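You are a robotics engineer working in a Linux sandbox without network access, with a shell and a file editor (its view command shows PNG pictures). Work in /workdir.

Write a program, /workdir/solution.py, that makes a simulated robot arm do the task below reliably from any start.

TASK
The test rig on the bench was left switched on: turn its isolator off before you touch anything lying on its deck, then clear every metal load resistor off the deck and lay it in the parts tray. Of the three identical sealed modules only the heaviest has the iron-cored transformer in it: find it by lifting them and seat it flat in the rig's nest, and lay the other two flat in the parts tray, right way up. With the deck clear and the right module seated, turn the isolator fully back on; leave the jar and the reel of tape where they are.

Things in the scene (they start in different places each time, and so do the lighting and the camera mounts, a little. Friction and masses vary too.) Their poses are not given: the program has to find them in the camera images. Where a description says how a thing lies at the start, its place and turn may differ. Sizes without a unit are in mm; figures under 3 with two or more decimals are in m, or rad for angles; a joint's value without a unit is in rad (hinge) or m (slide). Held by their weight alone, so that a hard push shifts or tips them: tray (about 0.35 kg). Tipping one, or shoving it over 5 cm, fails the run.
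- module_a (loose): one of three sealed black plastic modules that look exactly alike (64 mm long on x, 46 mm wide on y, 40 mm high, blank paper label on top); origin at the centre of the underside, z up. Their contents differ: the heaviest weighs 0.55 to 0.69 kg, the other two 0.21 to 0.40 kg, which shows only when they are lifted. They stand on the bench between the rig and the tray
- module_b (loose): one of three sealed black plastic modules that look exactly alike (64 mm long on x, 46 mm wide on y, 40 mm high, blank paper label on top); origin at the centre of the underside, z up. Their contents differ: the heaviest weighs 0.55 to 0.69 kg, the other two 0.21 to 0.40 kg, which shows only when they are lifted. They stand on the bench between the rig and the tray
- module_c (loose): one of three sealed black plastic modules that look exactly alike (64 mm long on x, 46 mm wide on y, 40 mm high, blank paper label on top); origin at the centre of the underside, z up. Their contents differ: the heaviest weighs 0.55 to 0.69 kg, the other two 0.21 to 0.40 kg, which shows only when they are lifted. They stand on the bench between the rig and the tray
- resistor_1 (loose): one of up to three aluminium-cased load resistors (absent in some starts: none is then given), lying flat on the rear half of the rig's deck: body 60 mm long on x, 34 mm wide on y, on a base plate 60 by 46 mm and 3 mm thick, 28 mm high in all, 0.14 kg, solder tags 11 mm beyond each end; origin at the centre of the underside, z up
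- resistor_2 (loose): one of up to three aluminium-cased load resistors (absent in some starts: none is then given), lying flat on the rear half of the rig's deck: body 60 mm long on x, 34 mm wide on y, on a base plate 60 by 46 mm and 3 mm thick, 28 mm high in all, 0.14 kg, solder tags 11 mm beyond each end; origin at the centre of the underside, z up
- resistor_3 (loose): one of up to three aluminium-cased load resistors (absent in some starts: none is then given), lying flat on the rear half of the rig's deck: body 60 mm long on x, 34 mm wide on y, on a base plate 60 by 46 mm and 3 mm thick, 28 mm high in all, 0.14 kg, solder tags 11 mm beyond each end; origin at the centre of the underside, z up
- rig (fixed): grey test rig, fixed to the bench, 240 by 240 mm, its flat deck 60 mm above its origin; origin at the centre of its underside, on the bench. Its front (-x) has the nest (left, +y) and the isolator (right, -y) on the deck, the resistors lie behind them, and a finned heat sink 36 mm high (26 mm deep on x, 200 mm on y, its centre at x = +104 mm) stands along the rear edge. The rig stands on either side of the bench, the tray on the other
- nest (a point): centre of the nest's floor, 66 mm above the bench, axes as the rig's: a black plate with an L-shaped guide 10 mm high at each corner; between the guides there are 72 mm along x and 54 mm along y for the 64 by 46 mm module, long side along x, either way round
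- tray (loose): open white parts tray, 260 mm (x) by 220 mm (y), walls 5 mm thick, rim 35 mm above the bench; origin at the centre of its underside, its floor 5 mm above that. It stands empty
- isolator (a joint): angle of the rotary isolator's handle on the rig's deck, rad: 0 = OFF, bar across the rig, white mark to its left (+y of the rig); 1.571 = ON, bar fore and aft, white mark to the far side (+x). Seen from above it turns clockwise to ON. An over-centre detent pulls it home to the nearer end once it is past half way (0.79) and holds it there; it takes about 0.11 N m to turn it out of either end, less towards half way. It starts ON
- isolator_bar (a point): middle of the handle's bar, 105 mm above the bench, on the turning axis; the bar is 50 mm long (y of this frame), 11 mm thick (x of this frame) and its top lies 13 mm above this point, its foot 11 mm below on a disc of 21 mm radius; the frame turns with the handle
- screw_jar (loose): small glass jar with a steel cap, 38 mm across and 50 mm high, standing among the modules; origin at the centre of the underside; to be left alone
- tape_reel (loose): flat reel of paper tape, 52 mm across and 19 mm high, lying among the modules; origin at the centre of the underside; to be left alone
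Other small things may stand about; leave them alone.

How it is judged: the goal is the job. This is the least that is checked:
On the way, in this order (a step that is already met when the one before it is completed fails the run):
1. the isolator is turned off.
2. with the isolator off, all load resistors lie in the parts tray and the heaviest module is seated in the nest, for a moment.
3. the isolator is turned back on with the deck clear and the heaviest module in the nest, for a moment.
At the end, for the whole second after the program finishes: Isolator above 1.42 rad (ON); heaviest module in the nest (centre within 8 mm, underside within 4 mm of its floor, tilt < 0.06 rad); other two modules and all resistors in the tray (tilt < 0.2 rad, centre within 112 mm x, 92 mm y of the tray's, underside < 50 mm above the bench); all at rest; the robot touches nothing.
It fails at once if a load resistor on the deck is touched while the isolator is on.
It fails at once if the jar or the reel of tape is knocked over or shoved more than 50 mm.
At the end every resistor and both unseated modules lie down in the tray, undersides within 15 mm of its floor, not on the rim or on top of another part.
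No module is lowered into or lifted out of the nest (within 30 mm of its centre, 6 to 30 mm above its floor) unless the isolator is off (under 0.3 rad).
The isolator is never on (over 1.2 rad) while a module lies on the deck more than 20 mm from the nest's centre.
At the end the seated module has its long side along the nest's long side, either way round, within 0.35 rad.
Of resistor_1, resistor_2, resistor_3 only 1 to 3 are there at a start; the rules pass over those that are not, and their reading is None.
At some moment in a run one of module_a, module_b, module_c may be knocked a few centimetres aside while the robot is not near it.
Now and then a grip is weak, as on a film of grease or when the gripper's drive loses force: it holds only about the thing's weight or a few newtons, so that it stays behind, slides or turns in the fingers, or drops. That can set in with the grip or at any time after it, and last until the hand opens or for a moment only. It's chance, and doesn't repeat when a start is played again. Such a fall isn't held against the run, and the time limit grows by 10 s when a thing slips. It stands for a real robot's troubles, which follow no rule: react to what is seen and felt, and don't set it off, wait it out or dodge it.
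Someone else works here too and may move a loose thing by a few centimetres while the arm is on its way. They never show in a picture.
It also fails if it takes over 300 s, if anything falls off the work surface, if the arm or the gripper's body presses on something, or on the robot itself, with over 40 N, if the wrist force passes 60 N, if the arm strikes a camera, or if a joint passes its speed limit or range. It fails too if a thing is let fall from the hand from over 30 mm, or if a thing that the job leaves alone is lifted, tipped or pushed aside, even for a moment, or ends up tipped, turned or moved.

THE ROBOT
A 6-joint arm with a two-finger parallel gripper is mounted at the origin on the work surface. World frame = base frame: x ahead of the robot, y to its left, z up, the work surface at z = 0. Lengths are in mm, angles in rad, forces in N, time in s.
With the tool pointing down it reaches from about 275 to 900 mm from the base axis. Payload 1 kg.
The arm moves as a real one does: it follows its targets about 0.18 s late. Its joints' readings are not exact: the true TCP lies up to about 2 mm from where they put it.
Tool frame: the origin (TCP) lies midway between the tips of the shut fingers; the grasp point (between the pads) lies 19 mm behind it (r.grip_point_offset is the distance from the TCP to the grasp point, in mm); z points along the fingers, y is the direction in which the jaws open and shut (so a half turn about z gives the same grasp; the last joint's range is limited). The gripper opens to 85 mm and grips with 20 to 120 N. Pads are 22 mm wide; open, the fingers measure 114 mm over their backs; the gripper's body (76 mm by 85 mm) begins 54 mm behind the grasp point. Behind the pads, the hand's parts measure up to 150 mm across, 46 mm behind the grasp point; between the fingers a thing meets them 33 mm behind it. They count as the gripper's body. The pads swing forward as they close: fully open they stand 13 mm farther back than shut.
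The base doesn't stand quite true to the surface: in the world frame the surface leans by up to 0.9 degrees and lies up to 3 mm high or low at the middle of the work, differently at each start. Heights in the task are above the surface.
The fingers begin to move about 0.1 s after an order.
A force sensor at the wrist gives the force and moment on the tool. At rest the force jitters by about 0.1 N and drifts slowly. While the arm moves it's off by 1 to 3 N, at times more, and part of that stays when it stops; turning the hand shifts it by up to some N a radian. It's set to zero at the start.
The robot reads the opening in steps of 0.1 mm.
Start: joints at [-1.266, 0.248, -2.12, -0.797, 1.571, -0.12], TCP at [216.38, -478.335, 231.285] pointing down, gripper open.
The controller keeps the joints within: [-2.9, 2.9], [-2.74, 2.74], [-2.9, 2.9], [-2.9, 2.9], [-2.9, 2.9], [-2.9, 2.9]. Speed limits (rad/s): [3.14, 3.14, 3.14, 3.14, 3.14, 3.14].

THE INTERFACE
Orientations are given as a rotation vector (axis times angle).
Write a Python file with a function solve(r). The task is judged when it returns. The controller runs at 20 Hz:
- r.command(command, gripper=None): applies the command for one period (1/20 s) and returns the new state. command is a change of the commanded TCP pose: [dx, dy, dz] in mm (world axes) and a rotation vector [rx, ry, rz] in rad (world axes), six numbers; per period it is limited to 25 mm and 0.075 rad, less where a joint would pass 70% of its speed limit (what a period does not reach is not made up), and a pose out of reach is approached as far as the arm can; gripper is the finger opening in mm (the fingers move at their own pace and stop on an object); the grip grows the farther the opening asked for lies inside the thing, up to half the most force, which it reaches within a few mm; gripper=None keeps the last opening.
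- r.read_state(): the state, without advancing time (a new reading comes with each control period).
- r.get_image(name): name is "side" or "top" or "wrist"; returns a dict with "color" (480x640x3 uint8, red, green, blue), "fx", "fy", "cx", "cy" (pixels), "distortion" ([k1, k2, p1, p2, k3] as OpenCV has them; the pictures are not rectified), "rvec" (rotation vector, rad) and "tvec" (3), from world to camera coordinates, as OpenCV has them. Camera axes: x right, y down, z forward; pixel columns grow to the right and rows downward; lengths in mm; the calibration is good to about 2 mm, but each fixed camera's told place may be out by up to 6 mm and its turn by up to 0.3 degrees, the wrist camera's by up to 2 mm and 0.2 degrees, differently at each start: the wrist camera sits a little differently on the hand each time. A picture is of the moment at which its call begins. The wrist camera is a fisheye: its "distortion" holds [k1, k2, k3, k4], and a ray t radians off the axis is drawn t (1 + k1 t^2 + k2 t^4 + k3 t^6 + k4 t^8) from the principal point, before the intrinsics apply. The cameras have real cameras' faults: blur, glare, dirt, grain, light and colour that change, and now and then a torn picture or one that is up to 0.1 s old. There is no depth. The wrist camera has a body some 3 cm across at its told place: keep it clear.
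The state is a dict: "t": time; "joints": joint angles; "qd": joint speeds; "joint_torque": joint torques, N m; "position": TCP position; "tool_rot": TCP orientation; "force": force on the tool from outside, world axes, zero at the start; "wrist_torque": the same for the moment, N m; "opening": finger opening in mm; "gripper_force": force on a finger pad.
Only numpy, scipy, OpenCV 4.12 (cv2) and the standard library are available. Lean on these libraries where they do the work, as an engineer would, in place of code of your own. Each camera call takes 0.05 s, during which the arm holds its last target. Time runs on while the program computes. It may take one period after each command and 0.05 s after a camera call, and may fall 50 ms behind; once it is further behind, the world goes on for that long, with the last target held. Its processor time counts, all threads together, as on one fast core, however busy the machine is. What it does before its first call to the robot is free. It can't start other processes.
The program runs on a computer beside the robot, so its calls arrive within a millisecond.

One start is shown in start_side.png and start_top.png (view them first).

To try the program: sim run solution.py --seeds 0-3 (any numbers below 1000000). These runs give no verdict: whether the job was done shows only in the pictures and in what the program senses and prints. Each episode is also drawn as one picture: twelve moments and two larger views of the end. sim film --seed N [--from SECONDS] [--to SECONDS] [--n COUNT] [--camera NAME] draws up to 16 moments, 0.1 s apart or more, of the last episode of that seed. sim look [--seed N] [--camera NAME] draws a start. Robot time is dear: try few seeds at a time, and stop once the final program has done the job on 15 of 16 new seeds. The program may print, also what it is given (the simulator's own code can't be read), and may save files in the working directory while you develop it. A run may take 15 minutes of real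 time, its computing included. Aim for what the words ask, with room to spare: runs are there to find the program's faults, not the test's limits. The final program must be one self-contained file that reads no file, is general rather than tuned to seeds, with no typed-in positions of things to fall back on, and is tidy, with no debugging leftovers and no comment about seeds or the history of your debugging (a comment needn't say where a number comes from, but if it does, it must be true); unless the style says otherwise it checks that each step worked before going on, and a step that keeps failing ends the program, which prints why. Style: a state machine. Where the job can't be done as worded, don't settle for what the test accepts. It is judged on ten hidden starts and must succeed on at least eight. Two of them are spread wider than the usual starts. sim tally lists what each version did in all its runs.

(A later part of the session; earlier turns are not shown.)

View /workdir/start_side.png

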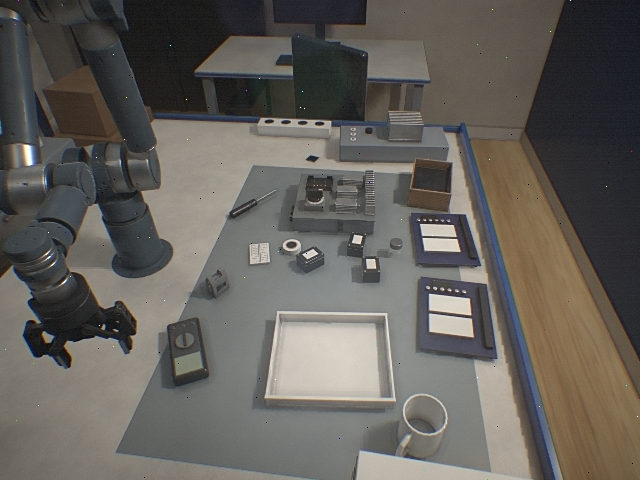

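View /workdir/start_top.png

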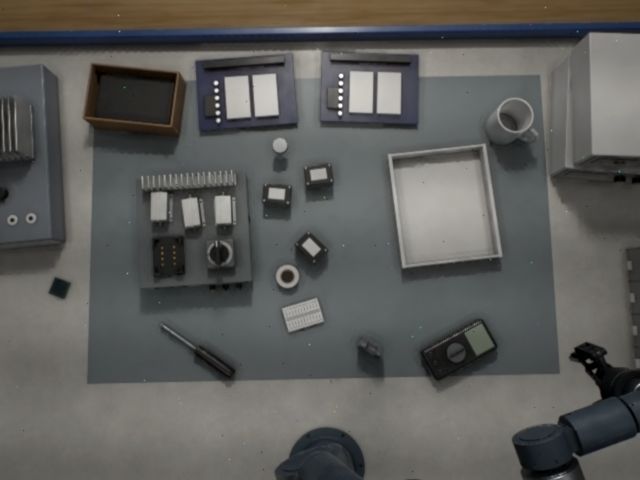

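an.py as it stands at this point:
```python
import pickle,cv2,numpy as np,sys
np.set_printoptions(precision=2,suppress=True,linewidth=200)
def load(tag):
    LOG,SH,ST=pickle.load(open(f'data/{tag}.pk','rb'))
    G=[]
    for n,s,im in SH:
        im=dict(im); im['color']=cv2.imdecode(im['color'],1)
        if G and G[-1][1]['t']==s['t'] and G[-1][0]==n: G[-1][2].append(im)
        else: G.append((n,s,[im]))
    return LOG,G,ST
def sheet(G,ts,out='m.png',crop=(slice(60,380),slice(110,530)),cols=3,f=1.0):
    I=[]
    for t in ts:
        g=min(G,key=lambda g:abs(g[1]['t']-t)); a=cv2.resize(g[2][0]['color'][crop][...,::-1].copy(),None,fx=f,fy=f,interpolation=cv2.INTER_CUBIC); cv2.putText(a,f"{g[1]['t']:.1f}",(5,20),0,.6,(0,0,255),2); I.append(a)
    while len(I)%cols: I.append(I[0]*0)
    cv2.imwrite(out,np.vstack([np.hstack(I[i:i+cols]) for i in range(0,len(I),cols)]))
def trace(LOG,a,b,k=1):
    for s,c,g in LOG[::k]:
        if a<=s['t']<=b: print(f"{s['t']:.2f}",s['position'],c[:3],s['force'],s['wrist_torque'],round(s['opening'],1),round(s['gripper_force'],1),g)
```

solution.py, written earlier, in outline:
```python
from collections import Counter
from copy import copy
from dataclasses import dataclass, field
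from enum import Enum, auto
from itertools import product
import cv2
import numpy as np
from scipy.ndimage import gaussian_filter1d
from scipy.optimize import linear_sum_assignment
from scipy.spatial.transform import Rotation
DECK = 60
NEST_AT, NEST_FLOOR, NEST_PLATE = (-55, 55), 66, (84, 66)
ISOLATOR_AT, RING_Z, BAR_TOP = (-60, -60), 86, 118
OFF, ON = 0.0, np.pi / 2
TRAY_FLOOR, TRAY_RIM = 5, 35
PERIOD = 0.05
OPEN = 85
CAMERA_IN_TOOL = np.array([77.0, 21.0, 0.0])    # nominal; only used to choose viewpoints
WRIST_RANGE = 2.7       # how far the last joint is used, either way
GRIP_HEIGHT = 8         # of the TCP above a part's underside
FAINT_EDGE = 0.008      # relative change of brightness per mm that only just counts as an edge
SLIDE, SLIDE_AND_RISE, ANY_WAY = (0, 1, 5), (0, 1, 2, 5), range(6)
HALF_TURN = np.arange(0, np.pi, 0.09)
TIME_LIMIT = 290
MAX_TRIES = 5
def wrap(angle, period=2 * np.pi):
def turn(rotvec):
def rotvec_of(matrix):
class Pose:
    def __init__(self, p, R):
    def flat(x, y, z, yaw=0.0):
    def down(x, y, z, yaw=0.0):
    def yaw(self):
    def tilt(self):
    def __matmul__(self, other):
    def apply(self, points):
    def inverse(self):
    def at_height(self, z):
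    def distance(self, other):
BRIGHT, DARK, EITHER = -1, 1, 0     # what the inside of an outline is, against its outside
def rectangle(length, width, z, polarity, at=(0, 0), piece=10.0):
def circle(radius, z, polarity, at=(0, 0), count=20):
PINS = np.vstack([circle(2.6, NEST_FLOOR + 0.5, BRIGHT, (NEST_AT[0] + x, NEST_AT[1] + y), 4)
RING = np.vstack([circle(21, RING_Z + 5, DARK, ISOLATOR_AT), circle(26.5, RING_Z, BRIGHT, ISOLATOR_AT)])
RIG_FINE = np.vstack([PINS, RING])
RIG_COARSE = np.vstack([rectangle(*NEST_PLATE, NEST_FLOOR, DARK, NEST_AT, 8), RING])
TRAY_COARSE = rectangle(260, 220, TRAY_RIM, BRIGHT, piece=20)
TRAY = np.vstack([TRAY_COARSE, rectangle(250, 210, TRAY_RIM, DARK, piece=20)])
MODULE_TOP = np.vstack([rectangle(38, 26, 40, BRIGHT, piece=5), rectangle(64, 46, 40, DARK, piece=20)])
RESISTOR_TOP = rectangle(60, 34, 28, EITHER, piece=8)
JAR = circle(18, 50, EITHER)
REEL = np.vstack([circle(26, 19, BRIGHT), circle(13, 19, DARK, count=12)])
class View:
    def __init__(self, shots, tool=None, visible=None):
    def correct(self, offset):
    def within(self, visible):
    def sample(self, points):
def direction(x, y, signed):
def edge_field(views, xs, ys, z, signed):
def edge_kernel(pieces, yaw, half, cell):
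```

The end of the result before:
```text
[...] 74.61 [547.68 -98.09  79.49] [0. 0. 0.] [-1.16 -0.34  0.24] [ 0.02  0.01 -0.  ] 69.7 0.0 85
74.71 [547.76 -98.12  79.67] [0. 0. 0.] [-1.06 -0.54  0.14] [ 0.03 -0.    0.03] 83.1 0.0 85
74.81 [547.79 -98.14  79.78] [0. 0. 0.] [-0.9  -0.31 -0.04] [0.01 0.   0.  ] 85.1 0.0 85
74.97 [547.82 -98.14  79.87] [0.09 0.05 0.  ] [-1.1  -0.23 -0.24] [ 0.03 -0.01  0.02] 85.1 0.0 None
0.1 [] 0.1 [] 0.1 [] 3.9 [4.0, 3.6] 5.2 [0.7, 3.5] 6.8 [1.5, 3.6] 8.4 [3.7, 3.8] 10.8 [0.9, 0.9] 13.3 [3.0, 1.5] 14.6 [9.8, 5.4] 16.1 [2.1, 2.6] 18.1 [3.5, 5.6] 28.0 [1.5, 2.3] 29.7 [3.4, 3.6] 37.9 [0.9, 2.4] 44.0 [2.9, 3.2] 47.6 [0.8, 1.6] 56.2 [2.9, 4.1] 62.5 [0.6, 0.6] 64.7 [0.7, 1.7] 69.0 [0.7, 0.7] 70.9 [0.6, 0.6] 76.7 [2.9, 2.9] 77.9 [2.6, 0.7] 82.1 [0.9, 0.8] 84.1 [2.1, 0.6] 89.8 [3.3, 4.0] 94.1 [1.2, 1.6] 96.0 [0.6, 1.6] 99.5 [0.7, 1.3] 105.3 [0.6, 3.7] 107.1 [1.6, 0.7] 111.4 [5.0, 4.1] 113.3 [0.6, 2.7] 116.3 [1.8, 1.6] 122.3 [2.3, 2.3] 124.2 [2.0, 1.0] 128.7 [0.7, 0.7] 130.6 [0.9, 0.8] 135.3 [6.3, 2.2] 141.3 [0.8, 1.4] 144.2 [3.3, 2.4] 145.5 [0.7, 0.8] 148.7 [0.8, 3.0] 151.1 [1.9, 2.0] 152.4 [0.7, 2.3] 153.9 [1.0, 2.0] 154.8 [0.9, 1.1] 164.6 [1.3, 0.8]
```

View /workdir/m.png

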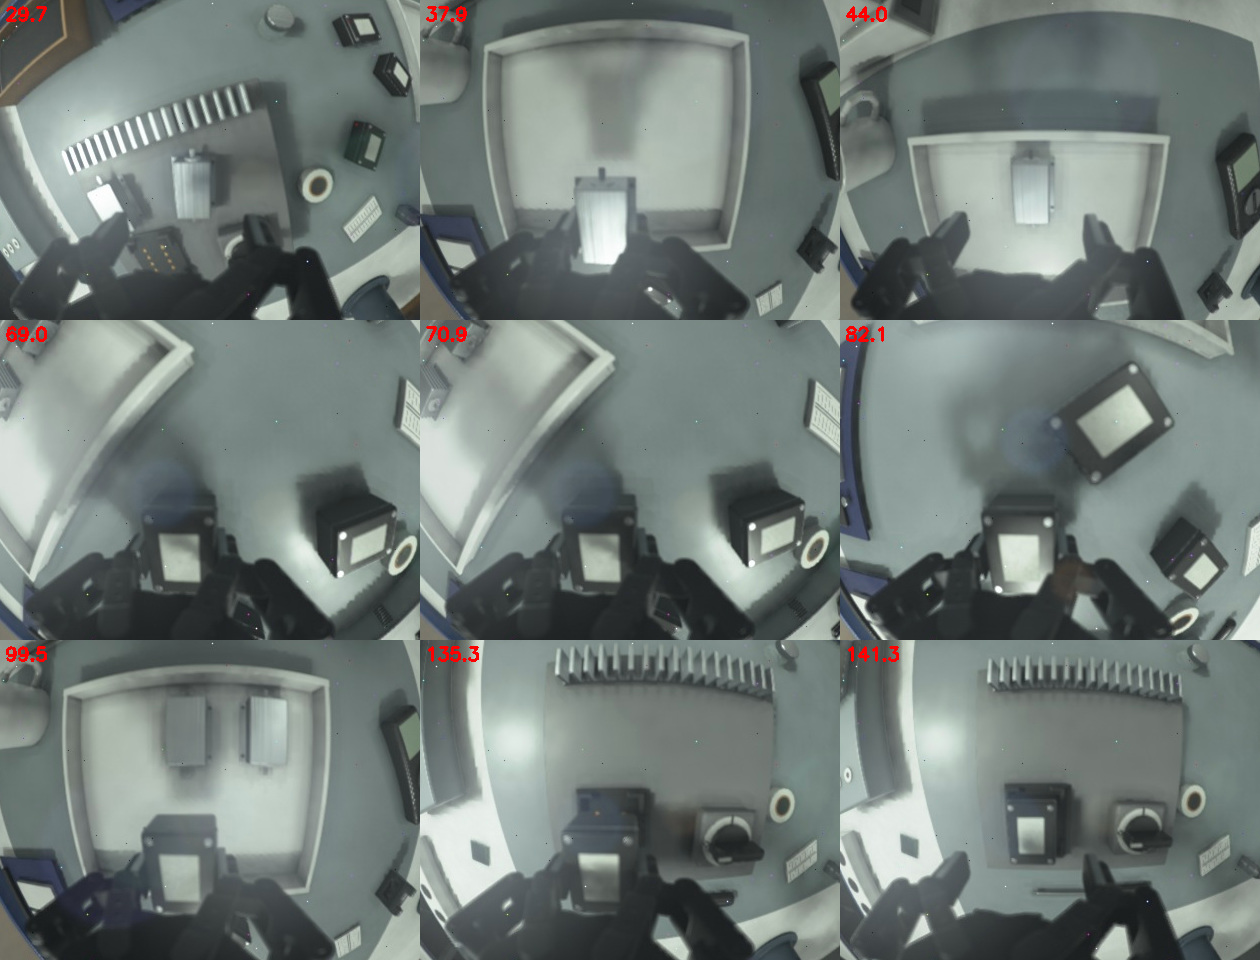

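```bash
cd /workdir; cat > t4.py <<'E'
from an import *
from solution import *
L,G,S=load(334)
mask=wrist_mask(345,True)
for sx,sy,sz in((27,18,41),):
  M=np.vstack([rectangle(38,26,40,BRIGHT,piece=5)]+[circle(3,sz,BRIGHT,(x,y),6) for x in(-sx,sx) for y in(-sy,sy)])
  for t in [69,70.9,82.1,84.1,94.1,96,99.5,111.4,113.3,116.3,128.7,130.6,135.3]:
    g=min(G,key=lambda g:abs(g[1]['t']-t)); s=g[1]; tool=Pose(s['position'],turn(s['tool_rot']))
    v=View(g[2],tool,mask).correct(np.array([2,0,0.]))
    for m in (M,M[:26]):
      p,q=refine(m,[v],tool@Pose.down(0,0,8),(0,1,2,4),5); h=tool.inverse()@p
      print(t,h.apply([0,0,40]),round(np.arcsin(h.R[2,0]),3),round(q,2),end='   ')
    print()
  print(np.round(measure_edges(M,v,refine(M,[v],tool@Pose.down(0,0,8),(0,1,2,4),5)[0],2)[0],1))
I=[]
for t in (14.6,111.4):
    g=min(G,key=lambda g:abs(g[1]['t']-t)); I.append(np.hstack([a['color'][40:400,90:550,::-1] for a in g[2]]))
cv2.imwrite('m.png',np.vstack(I))
# largest frame-to-frame shift in bands
for g in G[3:]:
    A=[cv2.cvtColor(a['color'],6).astype(np.float32) for a in g[2]]
    d=max(np.hypot(*cv2.phaseCorrelate(A[0][r:r+80,100:540].copy(),b[r:r+80,100:540].copy())[0]) for b in A[1:] for r in range(40,360,80))
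    if d>.3: print(round(g[1]['t'],1),round(d,2))
E
python3 t4.py
```

View /workdir/m.png

```text
69 [  0.21   0.73 -31.04] 0.044 0.92   69 [ -2.12   0.09 -27.95] 0.039 1.0   
70.9 [  0.39   0.79 -31.28] 0.047 0.92   70.9 [ -1.96   0.13 -28.13] 0.041 1.0   
82.1 [ -0.54   0.37 -30.63] 0.04 0.82   82.1 [ -2.78  -0.32 -27.56] 0.043 0.82   
84.1 [ -0.61   0.33 -30.52] 0.041 0.82   84.1 [ -2.7   -0.3  -27.68] 0.043 0.82   
94.1 [ -0.17   0.71 -30.96] 0.04 0.89   94.1 [ -3.37  -0.06 -26.65] 0.043 0.99   
96 [ -0.17   0.69 -30.95] 0.039 0.91   96 [ -3.41  -0.08 -26.63] 0.042 0.99   
99.5 [ -1.43   0.26 -29.21] 0.033 0.88   99.5 [ -3.2   -0.27 -26.8 ] 0.031 0.99   
111.4 [ -0.37   0.39 -30.83] 0.043 0.82   111.4 [ -2.7   -0.31 -27.63] 0.043 0.82   
113.3 [ -0.39   0.37 -30.75] 0.041 0.82   113.3 [ -2.61  -0.3  -27.74] 0.042 0.82   
116.3 [ -0.69   0.43 -30.33] 0.042 0.91   116.3 [ -2.79  -0.2  -27.47] 0.042 0.99   
128.7 [  0.31   0.76 -31.36] 0.044 0.92   128.7 [ -2.45  -0.02 -27.66] 0.04 1.0   
130.6 [  0.33   0.74 -31.3 ] 0.046 0.92   130.6 [ -2.26   0.01 -27.81] 0.043 1.0   
135.3 [  0.54   0.53 -31.19] 0.045 0.9   135.3 [ -2.14  -0.13 -27.59] 0.049 0.99   
[-1.  -1.  -1.  -1.1 -1.  -0.7 -0.6 -0.8 -0.8 -0.6 -0.4 -0.4 -0.6 -0.9 -1.  -1.4 -0.9 -0.8 -0.9 -1.  -0.8 -0.7 -0.8 -0.8 -0.6 -0.6  1.1 -3.2 -1.4 -1.3  1.3  2.   2.  -1.   1.5  1.1 -1.6  0.9 -0.4
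  0.  -0.8 -0.7 -0.6 -0.8 -0.1 -0.3 -1.  -0.7 -0.8 -0.5]
```

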